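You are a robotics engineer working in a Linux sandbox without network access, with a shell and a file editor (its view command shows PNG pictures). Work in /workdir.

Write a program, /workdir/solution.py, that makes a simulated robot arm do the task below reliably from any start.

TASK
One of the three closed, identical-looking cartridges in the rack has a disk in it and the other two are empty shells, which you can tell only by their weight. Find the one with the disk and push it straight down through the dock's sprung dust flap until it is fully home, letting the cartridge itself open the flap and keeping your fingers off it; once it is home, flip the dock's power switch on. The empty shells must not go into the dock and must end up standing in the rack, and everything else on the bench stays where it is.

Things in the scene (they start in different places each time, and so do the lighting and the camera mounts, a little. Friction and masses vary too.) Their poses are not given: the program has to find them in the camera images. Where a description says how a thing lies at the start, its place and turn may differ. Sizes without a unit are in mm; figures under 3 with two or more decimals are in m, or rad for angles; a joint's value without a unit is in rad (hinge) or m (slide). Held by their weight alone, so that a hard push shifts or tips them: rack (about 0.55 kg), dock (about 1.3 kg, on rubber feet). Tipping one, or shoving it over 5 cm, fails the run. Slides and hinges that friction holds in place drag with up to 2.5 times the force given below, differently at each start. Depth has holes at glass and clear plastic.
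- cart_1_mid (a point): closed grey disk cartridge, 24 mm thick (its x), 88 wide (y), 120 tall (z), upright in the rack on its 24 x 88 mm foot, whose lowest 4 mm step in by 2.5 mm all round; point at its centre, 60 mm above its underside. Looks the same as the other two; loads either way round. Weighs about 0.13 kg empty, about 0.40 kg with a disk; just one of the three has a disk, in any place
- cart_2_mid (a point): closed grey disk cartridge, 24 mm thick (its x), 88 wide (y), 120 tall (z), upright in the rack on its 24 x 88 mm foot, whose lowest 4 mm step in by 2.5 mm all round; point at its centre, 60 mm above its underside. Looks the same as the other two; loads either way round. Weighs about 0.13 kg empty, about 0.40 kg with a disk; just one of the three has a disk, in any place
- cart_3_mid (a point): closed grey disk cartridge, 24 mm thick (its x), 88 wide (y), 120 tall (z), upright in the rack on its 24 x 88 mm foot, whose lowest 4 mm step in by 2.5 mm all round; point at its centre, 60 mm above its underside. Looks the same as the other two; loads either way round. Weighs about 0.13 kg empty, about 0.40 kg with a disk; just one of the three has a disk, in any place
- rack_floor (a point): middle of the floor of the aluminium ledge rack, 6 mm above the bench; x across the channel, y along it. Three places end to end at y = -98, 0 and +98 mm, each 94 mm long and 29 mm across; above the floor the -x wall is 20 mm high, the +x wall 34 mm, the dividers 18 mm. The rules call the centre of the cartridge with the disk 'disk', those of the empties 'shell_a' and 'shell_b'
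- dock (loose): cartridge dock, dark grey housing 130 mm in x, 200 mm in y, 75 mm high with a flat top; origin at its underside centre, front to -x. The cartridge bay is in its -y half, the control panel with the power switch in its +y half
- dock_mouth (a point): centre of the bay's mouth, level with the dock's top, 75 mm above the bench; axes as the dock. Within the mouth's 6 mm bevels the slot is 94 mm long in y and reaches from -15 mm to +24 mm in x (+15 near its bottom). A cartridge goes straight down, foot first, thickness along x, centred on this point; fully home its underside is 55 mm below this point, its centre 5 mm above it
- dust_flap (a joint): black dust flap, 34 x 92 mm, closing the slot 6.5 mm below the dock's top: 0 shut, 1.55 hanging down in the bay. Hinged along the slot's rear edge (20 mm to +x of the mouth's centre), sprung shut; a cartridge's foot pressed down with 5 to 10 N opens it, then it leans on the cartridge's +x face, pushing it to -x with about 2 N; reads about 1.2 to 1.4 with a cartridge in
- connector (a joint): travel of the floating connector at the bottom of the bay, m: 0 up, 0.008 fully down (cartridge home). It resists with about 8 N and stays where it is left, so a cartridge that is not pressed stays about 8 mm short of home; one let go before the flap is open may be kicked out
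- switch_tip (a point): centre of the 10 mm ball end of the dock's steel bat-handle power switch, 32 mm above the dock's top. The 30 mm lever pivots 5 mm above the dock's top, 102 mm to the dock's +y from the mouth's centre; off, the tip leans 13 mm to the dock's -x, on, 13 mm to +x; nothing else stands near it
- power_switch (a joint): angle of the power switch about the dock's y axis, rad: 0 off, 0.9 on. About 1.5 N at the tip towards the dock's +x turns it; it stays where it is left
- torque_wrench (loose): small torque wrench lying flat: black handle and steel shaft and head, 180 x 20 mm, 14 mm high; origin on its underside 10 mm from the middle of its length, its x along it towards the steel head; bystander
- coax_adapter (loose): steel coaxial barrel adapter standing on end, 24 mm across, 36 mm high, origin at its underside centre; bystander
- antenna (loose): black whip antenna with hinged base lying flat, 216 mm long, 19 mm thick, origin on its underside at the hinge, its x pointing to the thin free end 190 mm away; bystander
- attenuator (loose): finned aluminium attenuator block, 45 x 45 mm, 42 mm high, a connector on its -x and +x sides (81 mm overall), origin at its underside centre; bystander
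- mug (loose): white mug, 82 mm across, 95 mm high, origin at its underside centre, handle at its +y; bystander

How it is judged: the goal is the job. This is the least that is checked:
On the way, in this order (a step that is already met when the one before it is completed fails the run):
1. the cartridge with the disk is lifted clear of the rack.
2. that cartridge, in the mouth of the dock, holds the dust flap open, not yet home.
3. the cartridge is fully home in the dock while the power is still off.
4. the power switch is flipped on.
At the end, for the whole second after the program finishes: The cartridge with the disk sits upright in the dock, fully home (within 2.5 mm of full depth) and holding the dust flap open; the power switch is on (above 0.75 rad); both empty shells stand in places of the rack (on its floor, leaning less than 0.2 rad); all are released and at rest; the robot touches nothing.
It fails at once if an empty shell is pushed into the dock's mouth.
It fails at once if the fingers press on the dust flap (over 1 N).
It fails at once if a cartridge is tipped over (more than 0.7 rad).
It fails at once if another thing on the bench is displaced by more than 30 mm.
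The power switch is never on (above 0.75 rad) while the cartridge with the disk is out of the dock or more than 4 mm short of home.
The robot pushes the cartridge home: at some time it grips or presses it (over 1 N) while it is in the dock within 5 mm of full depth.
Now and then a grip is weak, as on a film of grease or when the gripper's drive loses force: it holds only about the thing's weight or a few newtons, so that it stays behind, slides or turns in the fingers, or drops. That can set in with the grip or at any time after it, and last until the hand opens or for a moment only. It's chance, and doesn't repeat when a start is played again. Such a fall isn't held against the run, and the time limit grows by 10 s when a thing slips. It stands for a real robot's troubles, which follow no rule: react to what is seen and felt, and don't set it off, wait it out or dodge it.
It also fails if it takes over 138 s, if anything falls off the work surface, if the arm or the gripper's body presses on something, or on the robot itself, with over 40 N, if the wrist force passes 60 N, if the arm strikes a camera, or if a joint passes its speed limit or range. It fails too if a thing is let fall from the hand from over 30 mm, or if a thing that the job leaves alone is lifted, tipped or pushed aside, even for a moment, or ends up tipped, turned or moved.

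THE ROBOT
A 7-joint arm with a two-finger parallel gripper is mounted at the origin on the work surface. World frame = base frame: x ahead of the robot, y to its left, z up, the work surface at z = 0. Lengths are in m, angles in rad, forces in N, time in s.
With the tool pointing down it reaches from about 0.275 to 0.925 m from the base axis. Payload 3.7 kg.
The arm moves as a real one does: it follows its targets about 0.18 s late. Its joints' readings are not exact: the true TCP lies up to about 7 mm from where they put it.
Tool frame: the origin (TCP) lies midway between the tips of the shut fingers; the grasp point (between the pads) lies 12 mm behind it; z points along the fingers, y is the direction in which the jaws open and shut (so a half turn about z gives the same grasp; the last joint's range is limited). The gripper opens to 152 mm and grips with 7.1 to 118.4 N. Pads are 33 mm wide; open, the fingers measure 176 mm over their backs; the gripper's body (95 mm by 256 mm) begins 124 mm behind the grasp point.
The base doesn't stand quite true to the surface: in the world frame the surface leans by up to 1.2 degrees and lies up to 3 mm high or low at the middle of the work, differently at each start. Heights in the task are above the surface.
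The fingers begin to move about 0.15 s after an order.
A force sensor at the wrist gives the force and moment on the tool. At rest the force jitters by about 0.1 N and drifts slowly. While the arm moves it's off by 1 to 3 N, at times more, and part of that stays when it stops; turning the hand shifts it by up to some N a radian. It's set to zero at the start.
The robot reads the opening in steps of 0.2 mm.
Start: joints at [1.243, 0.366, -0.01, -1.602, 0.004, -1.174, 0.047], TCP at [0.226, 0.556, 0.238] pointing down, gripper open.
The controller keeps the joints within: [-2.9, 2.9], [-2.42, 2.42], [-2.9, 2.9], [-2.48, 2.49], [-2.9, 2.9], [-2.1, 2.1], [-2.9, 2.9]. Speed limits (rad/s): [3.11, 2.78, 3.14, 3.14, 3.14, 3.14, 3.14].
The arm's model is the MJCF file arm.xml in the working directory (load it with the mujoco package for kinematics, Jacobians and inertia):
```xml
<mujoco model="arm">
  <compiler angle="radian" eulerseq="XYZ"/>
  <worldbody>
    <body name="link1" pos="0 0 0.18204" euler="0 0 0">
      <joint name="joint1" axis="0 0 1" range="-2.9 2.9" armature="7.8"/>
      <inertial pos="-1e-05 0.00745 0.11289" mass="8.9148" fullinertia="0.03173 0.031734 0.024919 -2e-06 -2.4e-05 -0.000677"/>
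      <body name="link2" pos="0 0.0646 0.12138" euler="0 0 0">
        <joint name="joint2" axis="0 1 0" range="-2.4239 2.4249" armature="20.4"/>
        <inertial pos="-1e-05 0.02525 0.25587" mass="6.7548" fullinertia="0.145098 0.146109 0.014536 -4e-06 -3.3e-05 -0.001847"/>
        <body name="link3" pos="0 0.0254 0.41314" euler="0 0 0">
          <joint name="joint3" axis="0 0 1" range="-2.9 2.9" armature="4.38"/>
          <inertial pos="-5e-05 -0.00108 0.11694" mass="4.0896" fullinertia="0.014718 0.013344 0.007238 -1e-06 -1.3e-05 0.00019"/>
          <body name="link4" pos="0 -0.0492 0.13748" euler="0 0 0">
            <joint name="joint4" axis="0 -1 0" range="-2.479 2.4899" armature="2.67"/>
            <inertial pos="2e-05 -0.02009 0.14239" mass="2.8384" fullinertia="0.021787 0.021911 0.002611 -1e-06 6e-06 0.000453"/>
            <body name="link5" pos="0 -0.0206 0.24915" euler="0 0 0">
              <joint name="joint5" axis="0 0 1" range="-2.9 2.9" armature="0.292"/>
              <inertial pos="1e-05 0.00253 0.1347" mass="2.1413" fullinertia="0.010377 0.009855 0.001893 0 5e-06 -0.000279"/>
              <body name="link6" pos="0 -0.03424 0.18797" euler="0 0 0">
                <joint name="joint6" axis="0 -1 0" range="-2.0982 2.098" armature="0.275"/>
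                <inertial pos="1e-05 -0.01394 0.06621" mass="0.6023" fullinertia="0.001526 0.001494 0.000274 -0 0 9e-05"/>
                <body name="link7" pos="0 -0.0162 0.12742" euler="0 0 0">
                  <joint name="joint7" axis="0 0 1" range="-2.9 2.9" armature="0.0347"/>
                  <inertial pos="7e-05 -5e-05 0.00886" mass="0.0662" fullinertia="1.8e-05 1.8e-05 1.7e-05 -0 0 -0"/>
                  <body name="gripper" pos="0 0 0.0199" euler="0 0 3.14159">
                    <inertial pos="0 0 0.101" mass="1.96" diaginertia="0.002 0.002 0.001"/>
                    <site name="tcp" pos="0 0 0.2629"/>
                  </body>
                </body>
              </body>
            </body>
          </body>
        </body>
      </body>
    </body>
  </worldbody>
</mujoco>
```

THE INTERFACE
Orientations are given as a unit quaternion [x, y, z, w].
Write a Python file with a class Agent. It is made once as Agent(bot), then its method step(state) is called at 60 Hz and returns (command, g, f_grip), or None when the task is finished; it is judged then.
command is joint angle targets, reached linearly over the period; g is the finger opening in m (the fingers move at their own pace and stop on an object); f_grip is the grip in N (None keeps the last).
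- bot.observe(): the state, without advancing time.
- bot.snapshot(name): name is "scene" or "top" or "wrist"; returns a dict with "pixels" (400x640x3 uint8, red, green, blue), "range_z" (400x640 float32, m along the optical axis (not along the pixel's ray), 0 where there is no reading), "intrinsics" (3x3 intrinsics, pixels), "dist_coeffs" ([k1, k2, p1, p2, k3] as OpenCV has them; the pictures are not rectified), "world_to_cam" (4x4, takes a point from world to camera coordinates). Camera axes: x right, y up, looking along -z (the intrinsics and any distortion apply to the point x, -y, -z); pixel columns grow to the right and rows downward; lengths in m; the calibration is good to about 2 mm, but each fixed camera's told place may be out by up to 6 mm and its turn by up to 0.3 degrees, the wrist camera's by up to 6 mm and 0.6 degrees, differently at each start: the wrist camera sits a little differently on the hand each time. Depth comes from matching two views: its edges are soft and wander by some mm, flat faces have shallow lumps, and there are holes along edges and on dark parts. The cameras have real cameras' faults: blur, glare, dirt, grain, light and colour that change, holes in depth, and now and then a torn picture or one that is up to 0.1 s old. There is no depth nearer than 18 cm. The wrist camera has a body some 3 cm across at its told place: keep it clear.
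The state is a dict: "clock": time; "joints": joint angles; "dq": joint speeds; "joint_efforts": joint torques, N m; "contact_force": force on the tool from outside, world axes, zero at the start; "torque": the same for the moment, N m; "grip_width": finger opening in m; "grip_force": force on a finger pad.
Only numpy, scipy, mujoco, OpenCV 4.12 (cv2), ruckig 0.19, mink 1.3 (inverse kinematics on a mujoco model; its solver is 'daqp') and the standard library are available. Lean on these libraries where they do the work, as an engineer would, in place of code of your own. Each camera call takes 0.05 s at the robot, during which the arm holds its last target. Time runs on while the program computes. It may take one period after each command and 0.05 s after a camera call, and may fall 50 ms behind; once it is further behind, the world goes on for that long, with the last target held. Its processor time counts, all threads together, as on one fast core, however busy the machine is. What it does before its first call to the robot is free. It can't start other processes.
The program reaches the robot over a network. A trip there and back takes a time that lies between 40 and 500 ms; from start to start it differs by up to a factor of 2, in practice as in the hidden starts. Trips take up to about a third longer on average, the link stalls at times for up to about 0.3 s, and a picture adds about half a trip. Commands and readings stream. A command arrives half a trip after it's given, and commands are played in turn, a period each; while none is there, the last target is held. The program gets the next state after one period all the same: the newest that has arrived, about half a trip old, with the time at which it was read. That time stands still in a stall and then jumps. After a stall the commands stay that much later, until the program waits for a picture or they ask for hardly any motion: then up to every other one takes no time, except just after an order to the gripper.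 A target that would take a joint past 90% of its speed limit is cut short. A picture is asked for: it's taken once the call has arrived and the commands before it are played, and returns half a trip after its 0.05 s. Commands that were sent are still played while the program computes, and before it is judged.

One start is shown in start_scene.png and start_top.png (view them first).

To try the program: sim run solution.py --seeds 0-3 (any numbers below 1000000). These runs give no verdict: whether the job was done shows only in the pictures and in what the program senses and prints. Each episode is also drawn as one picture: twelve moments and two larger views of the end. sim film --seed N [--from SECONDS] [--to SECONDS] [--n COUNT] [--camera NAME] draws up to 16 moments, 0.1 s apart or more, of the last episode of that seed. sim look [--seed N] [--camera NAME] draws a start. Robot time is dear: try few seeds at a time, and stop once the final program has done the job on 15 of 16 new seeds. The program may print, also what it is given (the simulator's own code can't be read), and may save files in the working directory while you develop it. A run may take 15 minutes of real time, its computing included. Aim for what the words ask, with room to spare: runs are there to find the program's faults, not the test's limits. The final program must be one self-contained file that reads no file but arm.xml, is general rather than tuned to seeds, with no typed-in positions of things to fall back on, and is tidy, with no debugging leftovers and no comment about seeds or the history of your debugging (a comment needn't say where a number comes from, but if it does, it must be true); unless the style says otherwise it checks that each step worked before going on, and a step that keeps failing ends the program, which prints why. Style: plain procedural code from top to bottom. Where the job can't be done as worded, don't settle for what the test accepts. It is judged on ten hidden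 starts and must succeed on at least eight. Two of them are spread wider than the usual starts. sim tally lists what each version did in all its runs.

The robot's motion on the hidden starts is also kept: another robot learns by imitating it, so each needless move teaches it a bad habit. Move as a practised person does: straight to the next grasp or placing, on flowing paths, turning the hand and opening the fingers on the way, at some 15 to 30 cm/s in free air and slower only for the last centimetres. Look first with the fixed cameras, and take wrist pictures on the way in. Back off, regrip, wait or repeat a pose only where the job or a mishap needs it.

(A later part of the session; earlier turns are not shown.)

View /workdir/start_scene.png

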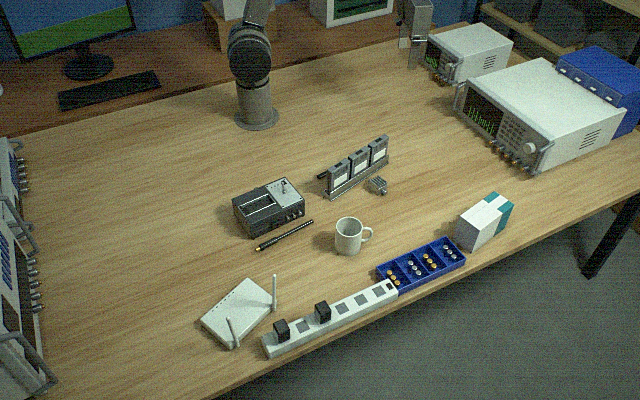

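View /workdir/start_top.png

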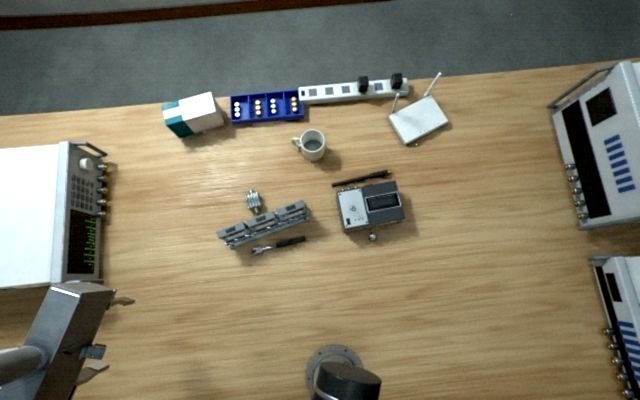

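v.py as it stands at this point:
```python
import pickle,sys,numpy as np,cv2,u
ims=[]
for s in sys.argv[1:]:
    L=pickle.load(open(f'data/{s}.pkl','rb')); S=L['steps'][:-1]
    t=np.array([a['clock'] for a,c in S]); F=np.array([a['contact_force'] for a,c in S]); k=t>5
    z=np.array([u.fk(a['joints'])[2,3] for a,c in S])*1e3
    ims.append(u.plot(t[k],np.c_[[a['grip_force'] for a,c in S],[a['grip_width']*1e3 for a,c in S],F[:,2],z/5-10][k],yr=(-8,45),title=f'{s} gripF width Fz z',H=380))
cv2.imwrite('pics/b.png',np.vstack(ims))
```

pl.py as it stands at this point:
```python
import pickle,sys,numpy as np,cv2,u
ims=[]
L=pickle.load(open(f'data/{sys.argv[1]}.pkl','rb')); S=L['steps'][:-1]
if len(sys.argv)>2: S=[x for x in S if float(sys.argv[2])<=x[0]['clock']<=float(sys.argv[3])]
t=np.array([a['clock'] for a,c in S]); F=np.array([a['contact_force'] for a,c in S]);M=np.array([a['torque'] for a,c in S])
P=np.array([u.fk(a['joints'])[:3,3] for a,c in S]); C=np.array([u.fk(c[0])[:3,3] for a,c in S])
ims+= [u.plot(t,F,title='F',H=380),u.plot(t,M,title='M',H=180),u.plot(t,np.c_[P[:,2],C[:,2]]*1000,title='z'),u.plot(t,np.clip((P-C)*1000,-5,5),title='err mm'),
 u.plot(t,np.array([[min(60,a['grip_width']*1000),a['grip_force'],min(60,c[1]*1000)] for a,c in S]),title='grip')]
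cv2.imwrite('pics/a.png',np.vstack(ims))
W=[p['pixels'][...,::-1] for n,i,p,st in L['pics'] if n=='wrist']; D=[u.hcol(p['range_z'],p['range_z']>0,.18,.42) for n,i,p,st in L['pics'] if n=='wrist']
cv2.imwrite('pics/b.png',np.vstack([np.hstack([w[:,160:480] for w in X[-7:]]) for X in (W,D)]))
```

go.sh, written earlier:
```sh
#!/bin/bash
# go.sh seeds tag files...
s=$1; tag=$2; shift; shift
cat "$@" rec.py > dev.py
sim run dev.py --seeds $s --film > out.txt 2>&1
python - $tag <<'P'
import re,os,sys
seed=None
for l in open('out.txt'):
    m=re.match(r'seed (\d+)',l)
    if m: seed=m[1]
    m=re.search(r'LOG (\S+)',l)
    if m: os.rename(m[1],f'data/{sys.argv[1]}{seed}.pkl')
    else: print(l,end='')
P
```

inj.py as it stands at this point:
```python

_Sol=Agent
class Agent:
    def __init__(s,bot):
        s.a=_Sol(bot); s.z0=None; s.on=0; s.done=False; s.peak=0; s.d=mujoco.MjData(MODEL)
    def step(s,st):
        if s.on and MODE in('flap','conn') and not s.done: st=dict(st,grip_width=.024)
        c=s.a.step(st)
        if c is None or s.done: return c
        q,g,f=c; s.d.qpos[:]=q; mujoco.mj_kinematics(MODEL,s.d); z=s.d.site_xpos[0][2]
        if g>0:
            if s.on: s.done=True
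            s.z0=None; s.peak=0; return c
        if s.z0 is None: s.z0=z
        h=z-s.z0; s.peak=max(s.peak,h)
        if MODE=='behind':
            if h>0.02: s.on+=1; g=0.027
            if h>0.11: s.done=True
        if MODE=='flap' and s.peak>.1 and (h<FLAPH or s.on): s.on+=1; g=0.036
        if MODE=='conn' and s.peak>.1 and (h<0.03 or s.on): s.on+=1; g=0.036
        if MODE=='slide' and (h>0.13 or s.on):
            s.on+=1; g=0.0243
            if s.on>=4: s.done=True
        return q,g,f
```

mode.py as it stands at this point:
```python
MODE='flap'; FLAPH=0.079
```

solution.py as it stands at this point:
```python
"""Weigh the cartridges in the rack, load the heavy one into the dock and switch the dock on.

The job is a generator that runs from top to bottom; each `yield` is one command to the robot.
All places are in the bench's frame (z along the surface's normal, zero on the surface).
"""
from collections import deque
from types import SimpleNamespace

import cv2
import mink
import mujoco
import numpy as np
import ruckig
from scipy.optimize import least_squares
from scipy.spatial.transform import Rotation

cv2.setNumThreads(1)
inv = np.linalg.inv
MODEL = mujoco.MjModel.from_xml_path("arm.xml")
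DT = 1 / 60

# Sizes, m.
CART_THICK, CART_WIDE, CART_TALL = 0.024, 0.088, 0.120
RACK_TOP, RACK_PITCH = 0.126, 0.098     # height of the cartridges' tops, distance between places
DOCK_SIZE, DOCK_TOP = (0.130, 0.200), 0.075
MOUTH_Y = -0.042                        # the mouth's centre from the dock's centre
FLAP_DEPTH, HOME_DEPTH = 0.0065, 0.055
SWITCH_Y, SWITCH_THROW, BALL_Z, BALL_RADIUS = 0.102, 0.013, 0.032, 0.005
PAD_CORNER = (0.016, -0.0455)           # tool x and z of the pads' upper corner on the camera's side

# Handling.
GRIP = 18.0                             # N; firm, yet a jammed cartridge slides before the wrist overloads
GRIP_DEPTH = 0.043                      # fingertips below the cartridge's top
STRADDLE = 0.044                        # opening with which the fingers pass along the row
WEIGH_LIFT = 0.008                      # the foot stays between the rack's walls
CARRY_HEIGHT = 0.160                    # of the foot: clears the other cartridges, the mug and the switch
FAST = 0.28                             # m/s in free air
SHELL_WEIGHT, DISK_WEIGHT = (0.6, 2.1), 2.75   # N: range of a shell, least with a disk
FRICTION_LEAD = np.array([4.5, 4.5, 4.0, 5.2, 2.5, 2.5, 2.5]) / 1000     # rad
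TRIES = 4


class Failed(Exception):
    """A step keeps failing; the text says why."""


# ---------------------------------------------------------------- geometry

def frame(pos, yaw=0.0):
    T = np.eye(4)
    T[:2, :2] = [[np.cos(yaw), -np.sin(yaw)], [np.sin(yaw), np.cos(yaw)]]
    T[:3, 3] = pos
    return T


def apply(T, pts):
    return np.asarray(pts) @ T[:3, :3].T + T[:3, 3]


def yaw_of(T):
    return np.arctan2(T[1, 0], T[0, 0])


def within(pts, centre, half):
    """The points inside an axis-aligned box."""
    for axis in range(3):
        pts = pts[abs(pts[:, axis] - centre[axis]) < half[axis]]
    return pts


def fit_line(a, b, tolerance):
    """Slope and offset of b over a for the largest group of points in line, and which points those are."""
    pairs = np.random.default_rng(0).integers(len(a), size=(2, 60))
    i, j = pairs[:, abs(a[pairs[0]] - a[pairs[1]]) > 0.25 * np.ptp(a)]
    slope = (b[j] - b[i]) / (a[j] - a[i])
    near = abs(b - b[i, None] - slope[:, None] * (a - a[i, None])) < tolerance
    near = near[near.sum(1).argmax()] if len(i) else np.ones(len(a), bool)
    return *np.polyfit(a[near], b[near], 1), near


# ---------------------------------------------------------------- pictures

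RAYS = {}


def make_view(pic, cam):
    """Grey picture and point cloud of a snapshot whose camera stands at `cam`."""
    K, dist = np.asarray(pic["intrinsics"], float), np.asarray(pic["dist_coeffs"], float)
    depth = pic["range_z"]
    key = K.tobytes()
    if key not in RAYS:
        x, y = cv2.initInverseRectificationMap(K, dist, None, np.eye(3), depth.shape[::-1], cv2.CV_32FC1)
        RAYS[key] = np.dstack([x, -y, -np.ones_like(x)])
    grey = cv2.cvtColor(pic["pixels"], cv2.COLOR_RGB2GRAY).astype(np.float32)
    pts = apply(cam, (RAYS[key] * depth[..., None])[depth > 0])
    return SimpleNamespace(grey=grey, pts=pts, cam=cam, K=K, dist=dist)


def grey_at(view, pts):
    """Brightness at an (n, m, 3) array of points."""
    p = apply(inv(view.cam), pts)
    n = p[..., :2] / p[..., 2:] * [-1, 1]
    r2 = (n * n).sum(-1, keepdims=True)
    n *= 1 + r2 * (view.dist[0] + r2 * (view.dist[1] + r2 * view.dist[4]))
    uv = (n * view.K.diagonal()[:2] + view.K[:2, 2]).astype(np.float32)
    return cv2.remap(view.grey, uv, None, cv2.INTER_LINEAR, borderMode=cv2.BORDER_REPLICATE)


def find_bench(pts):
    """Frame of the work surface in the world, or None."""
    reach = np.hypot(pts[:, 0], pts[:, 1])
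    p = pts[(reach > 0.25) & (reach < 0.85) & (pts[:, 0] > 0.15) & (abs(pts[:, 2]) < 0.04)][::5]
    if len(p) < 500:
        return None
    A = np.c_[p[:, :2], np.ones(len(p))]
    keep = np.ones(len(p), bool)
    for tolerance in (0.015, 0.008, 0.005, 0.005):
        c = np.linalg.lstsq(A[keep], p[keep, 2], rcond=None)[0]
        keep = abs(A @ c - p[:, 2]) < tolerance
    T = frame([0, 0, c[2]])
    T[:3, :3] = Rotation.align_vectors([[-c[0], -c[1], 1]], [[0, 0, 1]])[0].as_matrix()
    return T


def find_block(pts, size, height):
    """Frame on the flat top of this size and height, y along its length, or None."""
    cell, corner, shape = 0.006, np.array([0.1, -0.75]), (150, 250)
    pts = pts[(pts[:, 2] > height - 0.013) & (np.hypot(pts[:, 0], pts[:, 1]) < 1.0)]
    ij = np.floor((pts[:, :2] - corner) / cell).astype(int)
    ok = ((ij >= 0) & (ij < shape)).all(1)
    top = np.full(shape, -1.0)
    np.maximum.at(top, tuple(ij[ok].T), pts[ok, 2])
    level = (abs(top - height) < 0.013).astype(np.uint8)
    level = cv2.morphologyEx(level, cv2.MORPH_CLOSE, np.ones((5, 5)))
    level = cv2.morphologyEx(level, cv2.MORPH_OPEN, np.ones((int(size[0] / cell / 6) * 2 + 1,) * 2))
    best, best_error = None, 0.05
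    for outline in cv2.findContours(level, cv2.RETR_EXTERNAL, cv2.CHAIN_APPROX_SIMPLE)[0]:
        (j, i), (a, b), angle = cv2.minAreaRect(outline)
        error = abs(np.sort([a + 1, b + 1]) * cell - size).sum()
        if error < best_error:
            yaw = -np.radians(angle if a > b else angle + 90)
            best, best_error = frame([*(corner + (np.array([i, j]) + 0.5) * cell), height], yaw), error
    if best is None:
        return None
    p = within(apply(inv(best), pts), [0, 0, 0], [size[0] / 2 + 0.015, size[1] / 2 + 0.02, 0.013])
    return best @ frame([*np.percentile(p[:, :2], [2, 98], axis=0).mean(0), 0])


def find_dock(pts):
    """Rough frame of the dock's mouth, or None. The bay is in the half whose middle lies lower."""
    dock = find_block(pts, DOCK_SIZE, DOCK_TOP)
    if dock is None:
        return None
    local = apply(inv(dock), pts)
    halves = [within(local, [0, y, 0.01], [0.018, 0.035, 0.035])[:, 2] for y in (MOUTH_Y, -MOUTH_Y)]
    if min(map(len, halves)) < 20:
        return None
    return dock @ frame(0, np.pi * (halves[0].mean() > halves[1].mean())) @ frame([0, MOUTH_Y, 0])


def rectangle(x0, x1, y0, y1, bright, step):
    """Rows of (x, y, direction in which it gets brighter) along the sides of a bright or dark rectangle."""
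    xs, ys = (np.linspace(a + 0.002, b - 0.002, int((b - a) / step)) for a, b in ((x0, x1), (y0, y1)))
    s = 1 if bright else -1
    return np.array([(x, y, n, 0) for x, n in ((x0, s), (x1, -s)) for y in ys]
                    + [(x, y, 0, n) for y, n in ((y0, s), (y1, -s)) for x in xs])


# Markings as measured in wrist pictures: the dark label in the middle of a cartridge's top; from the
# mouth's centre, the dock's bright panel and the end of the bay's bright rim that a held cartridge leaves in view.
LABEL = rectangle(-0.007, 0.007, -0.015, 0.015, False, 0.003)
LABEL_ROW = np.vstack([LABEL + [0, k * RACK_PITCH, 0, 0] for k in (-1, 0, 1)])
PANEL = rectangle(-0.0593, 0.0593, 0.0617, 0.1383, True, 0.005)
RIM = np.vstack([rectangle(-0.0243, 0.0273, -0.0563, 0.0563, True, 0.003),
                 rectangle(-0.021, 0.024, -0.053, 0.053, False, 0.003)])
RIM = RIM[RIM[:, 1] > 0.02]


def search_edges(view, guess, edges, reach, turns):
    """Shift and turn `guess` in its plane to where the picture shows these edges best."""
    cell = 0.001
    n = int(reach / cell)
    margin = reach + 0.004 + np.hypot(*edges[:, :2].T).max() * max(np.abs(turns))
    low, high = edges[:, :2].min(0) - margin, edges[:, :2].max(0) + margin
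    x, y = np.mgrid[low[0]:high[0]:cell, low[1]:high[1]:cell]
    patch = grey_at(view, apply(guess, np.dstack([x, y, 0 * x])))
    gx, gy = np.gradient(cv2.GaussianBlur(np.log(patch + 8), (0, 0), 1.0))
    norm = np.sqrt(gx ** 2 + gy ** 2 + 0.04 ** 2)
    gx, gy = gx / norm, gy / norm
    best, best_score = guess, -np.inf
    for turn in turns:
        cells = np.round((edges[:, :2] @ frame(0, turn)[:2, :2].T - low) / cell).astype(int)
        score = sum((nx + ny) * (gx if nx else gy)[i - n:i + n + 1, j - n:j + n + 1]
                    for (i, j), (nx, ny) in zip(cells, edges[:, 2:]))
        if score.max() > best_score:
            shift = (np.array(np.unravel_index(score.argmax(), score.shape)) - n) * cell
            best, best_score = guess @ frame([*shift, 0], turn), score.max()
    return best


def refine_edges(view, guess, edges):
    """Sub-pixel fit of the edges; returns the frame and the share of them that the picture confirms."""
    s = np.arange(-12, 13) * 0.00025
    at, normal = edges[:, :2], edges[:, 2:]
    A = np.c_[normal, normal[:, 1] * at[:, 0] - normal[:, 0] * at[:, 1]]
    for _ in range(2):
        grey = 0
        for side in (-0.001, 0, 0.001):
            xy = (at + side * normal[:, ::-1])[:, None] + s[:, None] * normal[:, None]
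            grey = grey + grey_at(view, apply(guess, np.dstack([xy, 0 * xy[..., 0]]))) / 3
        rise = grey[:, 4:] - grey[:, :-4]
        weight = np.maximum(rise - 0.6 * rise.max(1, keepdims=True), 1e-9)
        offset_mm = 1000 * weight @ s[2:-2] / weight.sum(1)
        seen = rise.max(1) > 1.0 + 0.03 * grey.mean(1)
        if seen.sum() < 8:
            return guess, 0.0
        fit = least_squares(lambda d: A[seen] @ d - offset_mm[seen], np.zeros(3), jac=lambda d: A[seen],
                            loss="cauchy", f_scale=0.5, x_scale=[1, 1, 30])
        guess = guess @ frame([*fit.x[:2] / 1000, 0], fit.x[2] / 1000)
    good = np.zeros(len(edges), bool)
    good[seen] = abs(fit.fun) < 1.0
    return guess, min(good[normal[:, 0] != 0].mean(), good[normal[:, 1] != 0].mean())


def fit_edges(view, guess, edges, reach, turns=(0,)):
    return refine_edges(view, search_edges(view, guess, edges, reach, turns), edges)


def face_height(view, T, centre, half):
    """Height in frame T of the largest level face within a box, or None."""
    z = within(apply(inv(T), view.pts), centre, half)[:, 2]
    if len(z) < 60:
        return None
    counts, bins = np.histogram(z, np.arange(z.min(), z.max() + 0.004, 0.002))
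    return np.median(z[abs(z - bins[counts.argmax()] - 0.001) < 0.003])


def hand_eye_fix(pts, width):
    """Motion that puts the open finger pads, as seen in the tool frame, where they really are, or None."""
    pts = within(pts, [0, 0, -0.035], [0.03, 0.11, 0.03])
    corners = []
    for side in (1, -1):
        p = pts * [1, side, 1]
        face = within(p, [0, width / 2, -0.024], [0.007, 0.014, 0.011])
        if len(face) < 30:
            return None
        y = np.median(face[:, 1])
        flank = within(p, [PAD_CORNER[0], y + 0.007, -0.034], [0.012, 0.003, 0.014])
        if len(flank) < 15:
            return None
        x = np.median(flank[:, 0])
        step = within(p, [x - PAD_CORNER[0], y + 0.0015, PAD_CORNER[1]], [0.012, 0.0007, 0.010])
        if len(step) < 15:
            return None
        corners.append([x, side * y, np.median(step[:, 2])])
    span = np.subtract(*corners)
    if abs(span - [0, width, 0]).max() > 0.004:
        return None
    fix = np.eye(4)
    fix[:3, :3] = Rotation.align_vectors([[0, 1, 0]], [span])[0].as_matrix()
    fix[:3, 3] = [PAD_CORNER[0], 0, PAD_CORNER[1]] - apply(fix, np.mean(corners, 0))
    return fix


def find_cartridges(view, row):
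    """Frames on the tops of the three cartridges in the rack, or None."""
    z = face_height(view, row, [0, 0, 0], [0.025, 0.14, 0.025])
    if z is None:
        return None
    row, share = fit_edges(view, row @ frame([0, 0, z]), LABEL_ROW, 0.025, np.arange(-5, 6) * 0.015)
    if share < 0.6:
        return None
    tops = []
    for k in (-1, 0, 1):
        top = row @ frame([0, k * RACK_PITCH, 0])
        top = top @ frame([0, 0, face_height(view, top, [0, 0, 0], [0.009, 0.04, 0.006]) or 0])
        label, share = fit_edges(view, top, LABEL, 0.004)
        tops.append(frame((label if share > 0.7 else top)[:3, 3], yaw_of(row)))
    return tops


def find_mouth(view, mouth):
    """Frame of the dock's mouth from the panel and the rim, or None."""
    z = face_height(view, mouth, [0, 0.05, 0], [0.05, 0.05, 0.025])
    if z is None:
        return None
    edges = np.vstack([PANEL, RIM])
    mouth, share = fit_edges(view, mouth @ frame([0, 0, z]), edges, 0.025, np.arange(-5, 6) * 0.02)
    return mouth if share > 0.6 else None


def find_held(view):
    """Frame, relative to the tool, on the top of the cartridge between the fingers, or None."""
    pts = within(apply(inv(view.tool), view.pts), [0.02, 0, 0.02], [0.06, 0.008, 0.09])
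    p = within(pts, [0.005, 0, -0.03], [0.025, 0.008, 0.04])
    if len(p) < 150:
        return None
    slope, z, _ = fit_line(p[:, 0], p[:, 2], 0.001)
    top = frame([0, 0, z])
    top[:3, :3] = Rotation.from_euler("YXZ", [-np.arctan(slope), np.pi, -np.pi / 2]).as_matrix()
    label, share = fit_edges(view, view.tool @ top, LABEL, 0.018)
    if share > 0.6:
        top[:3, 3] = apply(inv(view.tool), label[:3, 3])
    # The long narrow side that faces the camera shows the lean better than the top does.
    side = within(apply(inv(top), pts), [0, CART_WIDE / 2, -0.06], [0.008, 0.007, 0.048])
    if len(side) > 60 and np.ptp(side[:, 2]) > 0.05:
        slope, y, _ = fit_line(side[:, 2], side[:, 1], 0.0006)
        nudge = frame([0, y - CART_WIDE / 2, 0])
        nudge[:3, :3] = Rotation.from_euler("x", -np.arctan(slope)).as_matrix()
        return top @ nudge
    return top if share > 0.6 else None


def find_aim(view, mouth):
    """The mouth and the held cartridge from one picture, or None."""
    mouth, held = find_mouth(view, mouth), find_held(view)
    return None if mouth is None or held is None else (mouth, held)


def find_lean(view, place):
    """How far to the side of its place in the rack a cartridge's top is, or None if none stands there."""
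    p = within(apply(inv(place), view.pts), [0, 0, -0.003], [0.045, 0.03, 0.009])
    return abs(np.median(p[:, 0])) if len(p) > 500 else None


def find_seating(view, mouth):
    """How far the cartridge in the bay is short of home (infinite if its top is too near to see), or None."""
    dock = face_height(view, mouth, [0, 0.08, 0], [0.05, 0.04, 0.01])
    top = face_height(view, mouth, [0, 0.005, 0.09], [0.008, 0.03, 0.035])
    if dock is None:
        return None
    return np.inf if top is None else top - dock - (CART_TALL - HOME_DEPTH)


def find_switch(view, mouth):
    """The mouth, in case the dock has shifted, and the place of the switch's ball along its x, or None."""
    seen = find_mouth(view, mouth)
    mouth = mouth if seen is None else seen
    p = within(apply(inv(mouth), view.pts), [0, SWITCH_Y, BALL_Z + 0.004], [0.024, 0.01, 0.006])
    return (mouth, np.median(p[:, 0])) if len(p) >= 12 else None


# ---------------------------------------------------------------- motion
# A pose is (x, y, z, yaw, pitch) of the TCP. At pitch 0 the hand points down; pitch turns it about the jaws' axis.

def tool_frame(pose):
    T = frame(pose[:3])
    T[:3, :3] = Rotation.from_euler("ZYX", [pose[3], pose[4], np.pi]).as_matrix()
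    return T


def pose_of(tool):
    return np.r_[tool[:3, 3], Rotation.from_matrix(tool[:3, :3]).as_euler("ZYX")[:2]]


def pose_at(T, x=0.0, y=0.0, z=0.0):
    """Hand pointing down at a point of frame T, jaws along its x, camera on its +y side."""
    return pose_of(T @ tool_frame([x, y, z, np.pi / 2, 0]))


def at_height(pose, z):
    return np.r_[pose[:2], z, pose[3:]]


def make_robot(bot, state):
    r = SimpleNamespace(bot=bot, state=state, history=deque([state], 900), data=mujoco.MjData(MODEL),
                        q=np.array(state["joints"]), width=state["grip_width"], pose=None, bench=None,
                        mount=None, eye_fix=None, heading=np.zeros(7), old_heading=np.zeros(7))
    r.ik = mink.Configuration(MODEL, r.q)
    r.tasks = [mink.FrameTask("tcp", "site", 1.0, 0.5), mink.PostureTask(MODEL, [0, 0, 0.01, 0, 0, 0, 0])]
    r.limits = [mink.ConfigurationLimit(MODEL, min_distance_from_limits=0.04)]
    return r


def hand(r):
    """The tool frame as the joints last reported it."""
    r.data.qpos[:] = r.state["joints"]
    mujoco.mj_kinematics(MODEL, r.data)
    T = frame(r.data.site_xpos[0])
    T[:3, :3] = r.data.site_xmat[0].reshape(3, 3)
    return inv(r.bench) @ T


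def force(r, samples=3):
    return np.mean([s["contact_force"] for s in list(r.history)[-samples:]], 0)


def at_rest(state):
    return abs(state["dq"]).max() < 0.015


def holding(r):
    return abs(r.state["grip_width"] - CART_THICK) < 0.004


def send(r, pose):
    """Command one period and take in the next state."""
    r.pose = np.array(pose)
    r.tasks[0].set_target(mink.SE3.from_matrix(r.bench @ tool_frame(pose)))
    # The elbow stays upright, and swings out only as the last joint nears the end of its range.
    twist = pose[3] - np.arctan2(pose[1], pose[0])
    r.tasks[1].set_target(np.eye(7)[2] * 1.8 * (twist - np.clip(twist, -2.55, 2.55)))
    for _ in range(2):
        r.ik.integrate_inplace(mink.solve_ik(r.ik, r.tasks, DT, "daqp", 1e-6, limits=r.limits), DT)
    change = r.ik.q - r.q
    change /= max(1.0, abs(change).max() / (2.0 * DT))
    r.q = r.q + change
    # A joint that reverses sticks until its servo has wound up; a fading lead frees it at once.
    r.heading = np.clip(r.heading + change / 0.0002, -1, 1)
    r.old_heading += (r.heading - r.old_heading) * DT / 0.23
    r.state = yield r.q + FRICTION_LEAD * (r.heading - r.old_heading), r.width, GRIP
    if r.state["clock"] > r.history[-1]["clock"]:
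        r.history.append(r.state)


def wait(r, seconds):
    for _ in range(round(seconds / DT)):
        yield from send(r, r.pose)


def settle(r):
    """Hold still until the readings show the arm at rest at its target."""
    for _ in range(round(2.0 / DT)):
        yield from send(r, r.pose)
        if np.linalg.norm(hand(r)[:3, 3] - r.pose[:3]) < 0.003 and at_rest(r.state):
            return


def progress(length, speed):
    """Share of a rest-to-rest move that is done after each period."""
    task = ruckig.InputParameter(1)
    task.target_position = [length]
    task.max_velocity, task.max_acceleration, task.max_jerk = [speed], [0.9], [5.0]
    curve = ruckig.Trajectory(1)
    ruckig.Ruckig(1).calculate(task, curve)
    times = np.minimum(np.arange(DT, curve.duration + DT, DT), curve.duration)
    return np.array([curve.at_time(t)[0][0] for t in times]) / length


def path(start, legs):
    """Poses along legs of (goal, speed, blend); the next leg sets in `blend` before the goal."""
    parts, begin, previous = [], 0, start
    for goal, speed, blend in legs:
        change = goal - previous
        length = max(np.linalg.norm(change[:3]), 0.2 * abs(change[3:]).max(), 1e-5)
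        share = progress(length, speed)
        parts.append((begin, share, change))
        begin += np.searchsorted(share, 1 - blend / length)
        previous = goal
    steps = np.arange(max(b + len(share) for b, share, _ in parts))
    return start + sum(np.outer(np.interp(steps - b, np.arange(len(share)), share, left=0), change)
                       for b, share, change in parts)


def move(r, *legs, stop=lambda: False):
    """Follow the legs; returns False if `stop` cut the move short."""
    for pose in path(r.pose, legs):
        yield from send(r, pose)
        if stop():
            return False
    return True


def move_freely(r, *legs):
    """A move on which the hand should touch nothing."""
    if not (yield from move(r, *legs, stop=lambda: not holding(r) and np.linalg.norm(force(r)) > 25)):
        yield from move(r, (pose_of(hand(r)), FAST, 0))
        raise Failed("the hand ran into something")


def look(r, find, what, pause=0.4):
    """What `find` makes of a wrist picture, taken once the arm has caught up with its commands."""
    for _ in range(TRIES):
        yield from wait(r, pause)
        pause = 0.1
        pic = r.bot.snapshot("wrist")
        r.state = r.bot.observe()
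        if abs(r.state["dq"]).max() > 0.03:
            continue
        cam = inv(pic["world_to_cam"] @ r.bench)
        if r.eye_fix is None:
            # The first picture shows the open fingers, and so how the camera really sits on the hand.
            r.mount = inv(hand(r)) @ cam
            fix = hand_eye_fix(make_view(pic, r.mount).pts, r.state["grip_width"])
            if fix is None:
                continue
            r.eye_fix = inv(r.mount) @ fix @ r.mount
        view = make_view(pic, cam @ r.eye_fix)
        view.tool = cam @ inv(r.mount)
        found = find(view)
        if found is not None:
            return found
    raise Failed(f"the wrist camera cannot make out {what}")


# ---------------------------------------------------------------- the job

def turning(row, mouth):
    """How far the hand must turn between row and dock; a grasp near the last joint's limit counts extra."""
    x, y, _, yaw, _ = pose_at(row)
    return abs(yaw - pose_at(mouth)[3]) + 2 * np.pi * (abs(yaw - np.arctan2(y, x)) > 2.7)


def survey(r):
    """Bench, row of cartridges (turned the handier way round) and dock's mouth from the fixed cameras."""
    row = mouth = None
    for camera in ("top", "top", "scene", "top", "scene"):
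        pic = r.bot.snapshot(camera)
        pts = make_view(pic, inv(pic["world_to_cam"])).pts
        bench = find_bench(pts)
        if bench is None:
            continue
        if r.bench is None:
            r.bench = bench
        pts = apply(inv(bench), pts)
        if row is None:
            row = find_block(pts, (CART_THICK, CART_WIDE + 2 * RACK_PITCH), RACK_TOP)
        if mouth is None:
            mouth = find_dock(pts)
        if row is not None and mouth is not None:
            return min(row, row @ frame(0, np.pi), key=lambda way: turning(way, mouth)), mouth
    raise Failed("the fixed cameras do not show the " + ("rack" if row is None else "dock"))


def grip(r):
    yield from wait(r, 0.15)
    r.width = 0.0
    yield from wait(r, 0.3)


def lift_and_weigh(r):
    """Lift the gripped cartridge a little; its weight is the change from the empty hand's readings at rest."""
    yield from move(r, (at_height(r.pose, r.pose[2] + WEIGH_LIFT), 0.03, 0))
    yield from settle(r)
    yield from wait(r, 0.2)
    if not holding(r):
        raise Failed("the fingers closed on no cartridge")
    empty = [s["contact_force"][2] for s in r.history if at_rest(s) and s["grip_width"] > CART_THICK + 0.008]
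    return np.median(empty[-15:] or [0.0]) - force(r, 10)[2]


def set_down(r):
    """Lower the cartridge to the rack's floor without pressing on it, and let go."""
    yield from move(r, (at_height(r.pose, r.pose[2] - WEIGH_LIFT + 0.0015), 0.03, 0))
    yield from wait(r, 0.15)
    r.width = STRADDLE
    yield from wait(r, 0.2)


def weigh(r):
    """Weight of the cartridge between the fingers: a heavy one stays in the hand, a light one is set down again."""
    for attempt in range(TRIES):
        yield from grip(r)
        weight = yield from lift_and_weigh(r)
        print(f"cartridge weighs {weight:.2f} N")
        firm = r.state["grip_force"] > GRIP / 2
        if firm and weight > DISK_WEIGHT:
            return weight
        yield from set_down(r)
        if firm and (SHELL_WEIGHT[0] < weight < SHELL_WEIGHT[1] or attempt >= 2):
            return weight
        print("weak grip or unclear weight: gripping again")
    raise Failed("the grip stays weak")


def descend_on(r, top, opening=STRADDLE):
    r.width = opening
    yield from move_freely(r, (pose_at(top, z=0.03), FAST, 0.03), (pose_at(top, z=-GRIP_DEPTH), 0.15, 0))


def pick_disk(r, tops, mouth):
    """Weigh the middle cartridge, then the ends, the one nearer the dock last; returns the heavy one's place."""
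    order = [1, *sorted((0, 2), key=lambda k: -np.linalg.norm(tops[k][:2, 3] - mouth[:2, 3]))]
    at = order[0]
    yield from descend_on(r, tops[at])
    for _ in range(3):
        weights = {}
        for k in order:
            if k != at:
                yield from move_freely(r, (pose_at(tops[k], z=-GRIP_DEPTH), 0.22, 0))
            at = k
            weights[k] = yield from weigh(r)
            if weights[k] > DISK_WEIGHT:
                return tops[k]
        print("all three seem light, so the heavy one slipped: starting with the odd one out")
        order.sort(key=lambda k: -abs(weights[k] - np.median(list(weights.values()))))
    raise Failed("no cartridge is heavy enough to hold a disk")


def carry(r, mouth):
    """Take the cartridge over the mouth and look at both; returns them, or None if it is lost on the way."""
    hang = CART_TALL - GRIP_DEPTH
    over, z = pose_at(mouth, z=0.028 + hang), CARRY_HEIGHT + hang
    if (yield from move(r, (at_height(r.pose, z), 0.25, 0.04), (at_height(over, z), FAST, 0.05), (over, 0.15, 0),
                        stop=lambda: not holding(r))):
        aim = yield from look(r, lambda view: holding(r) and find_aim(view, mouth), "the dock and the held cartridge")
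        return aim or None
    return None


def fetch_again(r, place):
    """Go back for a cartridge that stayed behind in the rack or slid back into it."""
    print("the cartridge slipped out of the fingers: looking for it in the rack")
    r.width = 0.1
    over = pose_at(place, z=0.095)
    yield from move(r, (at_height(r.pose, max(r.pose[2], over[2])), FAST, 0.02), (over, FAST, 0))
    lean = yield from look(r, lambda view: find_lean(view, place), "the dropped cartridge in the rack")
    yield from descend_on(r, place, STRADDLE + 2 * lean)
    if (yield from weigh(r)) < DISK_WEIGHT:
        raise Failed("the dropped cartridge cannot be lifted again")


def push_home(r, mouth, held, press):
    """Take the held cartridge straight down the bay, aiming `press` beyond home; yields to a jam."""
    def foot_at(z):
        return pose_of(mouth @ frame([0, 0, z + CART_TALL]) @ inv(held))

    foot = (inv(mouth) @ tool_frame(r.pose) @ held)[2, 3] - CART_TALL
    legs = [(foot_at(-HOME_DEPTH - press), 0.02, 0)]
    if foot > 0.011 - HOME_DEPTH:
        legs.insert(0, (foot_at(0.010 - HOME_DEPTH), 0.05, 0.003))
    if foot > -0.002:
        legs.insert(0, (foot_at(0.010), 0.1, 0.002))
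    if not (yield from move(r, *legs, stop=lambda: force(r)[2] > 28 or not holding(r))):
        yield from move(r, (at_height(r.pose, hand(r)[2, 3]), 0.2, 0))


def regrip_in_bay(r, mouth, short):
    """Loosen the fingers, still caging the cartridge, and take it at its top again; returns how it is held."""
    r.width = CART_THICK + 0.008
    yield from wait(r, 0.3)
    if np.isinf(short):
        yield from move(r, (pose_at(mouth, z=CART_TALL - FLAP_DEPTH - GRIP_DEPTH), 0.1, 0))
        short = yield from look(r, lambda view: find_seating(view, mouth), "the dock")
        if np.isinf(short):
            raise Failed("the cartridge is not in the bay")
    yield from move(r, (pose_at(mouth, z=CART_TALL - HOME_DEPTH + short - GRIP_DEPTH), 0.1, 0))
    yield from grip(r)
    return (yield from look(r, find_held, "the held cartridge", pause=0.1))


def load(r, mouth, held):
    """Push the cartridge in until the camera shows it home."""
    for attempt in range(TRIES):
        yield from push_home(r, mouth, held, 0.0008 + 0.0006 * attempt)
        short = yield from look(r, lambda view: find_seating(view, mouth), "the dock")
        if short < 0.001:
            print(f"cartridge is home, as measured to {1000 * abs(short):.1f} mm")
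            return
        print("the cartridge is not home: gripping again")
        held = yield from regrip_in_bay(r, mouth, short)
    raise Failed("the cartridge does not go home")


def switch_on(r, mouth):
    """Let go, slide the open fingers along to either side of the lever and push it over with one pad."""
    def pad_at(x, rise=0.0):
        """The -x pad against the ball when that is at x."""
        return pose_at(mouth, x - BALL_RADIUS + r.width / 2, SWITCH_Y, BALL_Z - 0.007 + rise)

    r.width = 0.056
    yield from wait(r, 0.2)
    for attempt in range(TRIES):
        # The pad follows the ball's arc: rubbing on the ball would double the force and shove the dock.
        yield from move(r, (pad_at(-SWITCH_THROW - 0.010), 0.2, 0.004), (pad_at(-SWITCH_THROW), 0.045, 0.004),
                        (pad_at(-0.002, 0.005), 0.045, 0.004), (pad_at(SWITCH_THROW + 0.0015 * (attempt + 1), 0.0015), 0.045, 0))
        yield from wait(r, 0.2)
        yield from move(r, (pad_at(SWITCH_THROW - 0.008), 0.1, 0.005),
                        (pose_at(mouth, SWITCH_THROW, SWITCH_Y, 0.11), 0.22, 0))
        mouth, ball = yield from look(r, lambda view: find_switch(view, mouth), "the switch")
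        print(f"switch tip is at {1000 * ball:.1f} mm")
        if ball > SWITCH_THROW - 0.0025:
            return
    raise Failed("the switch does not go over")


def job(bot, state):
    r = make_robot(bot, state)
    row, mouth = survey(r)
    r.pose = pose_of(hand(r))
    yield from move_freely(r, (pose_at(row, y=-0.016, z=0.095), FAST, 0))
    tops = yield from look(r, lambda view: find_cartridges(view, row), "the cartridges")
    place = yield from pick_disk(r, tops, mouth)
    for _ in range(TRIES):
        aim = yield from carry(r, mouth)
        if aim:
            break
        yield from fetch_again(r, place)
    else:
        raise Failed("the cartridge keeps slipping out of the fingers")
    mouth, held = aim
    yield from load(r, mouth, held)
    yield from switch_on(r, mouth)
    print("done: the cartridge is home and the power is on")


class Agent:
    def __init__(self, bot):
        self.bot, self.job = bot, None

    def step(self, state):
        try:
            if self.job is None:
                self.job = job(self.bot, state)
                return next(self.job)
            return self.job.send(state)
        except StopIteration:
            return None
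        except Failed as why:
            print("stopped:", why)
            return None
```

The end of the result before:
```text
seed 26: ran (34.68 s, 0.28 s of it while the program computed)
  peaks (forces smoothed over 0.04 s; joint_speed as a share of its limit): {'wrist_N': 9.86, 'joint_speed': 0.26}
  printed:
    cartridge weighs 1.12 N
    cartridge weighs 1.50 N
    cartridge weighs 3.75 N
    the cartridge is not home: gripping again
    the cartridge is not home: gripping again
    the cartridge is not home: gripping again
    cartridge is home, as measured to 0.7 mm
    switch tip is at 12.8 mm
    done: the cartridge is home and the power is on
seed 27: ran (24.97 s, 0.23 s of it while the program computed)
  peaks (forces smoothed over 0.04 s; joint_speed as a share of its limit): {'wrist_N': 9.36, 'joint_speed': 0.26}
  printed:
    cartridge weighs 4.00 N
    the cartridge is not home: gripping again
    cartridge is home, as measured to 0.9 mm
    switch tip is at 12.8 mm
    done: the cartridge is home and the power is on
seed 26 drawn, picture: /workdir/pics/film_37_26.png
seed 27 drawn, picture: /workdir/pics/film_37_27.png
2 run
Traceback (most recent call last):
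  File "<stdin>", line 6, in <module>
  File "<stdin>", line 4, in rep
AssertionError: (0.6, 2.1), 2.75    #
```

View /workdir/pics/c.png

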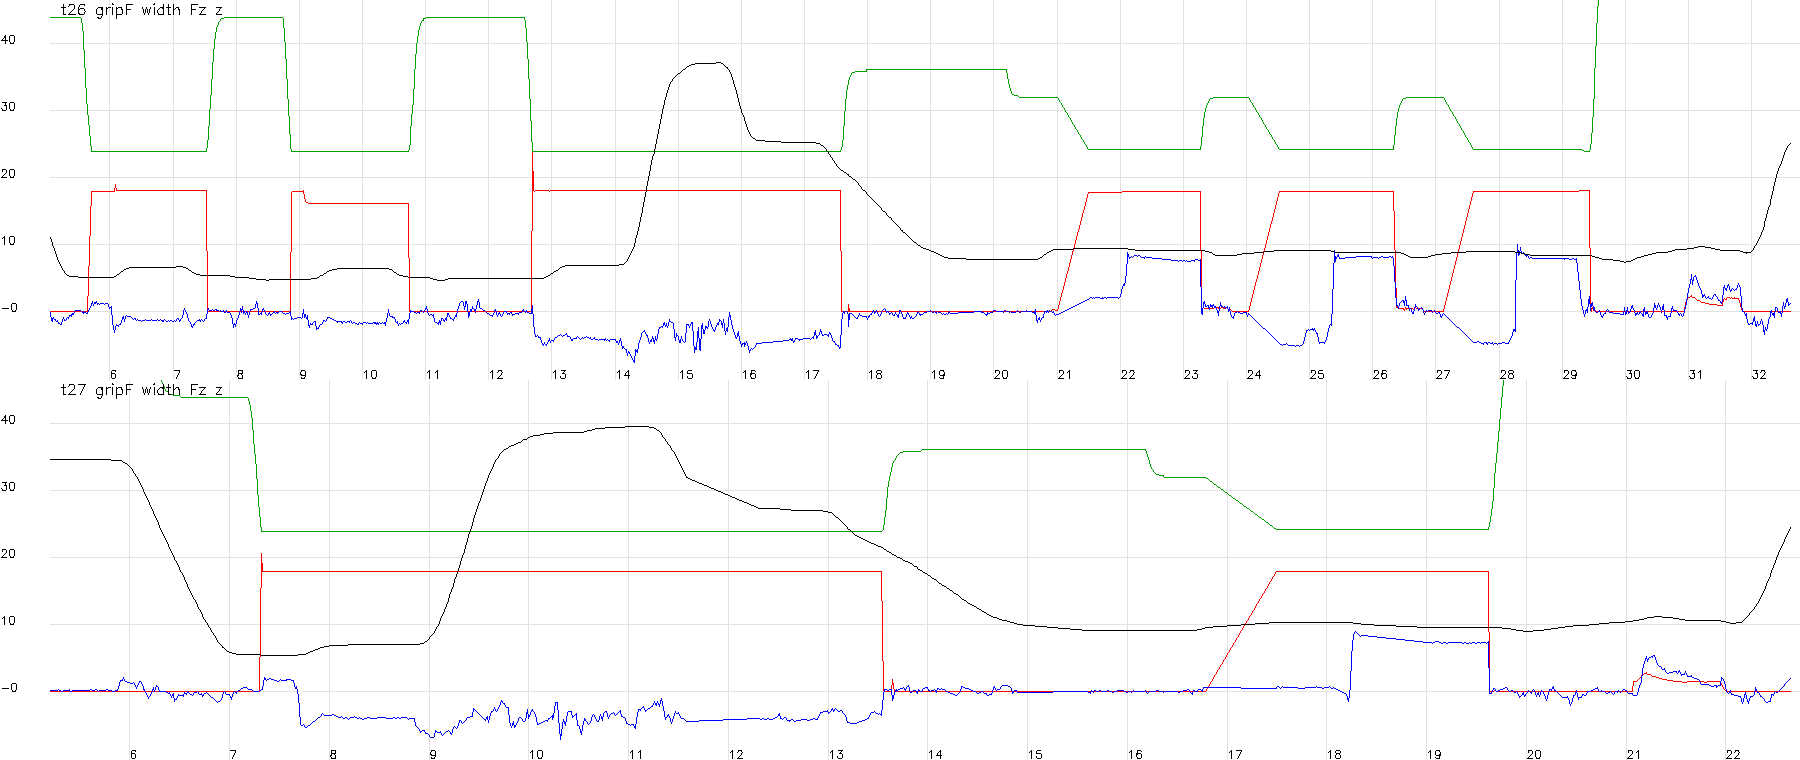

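```bash
cd /workdir; python - <<'E'
import re
s=open('solution.py').read()
def rep(a,b):
    global s
    assert s.count(a)==1,a
    s=s.replace(a,b)
s=re.sub(r"\(0.6, 2.1\), 2.75 +#","(0.6, 2.0), 2.6     #",s)
rep("""    empty = [s["contact_force"][2] for s in r.history if at_rest(s) and s["grip_width"] > CART_THICK + 0.008]
    return np.median(empty[-15:] or [0.0]) - force(r, 10)[2]
""","""    empty = [s["contact_force"] for s in r.history if at_rest(s) and s["grip_width"] > CART_THICK + 0.008]
    pull = np.median(empty[-15:] or [np.zeros(3)], axis=0) - force(r, 10)
    rubbing = 0.5 * max(0.0, np.hypot(*pull[:2]) - 0.7)     # against a wall of the rack, which adds to the pull
    return pull[2] - rubbing
""")
rep("PAD_CORNER = (","PANEL_THICK = 0.0004\nPAD_CORNER = (")
rep("""    dock = face_height(view, mouth, [0, 0.08, 0], [0.05, 0.04, 0.01])
""","""    panel = face_height(view, mouth, [0, 0.09, 0], [0.05, 0.028, 0.01])
""")
rep("""    if dock is None:
        return None
    return np.inf if top is None else top - dock - (CART_TALL - HOME_DEPTH)""","""    if panel is None:
        return None
    return np.inf if top is None else top - (panel - PANEL_THICK) - (CART_TALL - HOME_DEPTH)""")
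a=s.index("def load("); b=s.index("def switch_on")
s=s[:a]+'''def load(r, mouth, held):
    """Push the cartridge in until the camera shows it home."""
    press = 0.0011
    for _ in range(2 * TRIES):
        yield from push_home(r, mouth, held, press)
        short = yield from look(r, lambda view: find_seating(view, mouth), "the dock")
        print(f"cartridge is {1000 * short:.1f} mm short of home")
        if short < 0.0012:
            return
        slid = short - (foot_height(hand(r), mouth, held) + HOME_DEPTH)
        if holding(r) and abs(slid) < 0.0015 and short < 0.006:
            press = min(press + short, 0.007)       # the grip holds: it is the arm that gives way
        else:
            held = yield from regrip_in_bay(r, mouth, short)
            press = 0.0025                          # from rest the arm gives way more
    raise Failed("the cartridge does not go home")


'''+s[b:]
rep("    foot = (inv(mouth) @ tool_frame(r.pose) @ held)[2, 3] - CART_TALL\n","    foot = foot_height(tool_frame(r.pose), mouth, held)\n")
rep('''def push_home(''','''def foot_height(tool, mouth, held):
    """Height of the held cartridge's foot above the mouth."""
    return (inv(mouth) @ tool @ held)[2, 3] - CART_TALL


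def push_home(''')
rep("    r.width = CART_THICK + 0.008\n","    r.width = CART_THICK + 0.008 if holding(r) else WIDE\n")
rep("    r.width = 0.056\n","    r.width = WIDE\n")
rep("WEIGH_LIFT = 0.008 ","WIDE = 0.056                            # opening that clears a leaning cartridge and the switch\nWEIGH_LIFT = 0.008 ")
rep("""    if (yield from move(r, (at_height(r.pose, z), 0.25, 0.04), (at_height(over, z), FAST, 0.05), (over, 0.15, 0),
                        stop=lambda: not holding(r))):
        aim = yield from look(r, lambda view: holding(r) and find_aim(view, mouth), "the dock and the held cartridge")
        return aim or None
    return None
""","""    legs = (at_height(r.pose, z), 0.25, 0.04), (at_height(over, z), FAST, 0.05), (over, 0.15, 0)
    if not (yield from move(r, *legs, stop=lambda: not holding(r))):
        return ()
    return (yield from look(r, lambda view: find_aim(view, mouth) if holding(r) else (), "the dock and the cartridge"))
""")
rep("returns them, or None if it is lost on the way.","returns their frames, or () if it is lost on the way.")
rep("returns the heavy one's place.","returns the heavy one's index.")
rep("                return tops[k]\n","                return k\n")
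rep("    place = yield from pick_disk(r, tops, mouth)\n","    disk = yield from pick_disk(r, tops, mouth)\n")
rep("fetch_again(r, place)\n    else","fetch_again(r, tops[disk])\n    else")
rep("""    print("done: the cartridge is home and the power is on")
""","""    check_shells(r, [row @ frame([0, (k - 1) * RACK_PITCH, 0]) for k in range(3) if k != disk])
    print("done: the cartridge is home and the power is on")
""")
rep('''def job(bot, state):
''','''def check_shells(r, places):
    """See from above that the shells stand in their places."""
    pic = r.bot.snapshot("top")
    view = make_view(pic, inv(pic["world_to_cam"] @ r.bench))
    for place in places:
        lean = find_lean(view, place)
        if lean is None:
            print("a shell is not to be seen in its place: the arm may be hiding it")
        elif lean > 0.02:
            raise Failed("a shell is leaning in the rack")
        else:
            print("a shell stands in its place")


def job(bot, state):
''')
rep("if len(p) > 500 else None","if len(p) > 40 else None")
open('solution.py','w').write(s)
s=open('inj.py').read()
s=s.replace("if MODE=='flap' and s.peak>.1 and (h<FLAPH or s.on)","l=s.a.job.gi_frame.f_locals\n        if MODE=='flap' and 'held' in l and (foot_height(tool_frame(l['r'].pose),l['mouth'],l['held'])<-0.0075 or s.on)").replace("g=0.036","g=0.031")
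open('inj.py','w').write(s)
E
[ $? = 0 ] && { echo "MODE='flap'" > mode.py; ./go.sh 26-27 t solution.py mode.py inj.py;  python v.py t26 t27; cp pics/b.png pics/c.png; python pl.py t26; }
```

View /workdir/pics/c.png

```text
seed 26: ran (35.78 s, 0.3 s of it while the program computed)
  peaks (forces smoothed over 0.04 s; joint_speed as a share of its limit): {'wrist_N': 12.56, 'joint_speed': 0.26}
  printed:
    cartridge weighs 1.13 N
    cartridge weighs 1.48 N
    cartridge weighs 3.80 N
    cartridge is inf mm short of home
    cartridge is 7.2 mm short of home
    cartridge is 2.8 mm short of home
    cartridge is 0.5 mm short of home
    switch tip is at 12.8 mm
    a shell stands in its place
    a shell stands in its place
    done: the cartridge is home and the power is on
seed 27: ran (49.69 s, 0.27 s of it while the program computed)
  peaks (forces smoothed over 0.04 s; joint_speed as a share of its limit): {'wrist_N': 35.15, 'joint_speed': 0.26}
  printed:
    cartridge weighs 1.28 N
    cartridge weighs 1.42 N
    cartridge weighs 1.38 N
    all three seem light, so the heavy one slipped: starting with the odd one out
    cartridge weighs 1.58 N
    cartridge weighs 1.35 N
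    cartridge weighs 1.42 N
    all three seem light, so the heavy one slipped: starting with the odd one out
    cartridge weighs 4.18 N
    cartridge is inf mm short of home
    cartridge is -0.4 mm short of home
    switch tip is at 13.2 mm
    a shell stands in its place
    a shell stands in its place
    done: the cartridge is home and the power is on
seed 26 drawn, picture: /workdir/pics/film_39_26.png
seed 27 drawn, picture: /workdir/pics/film_39_27.png
2 run
```

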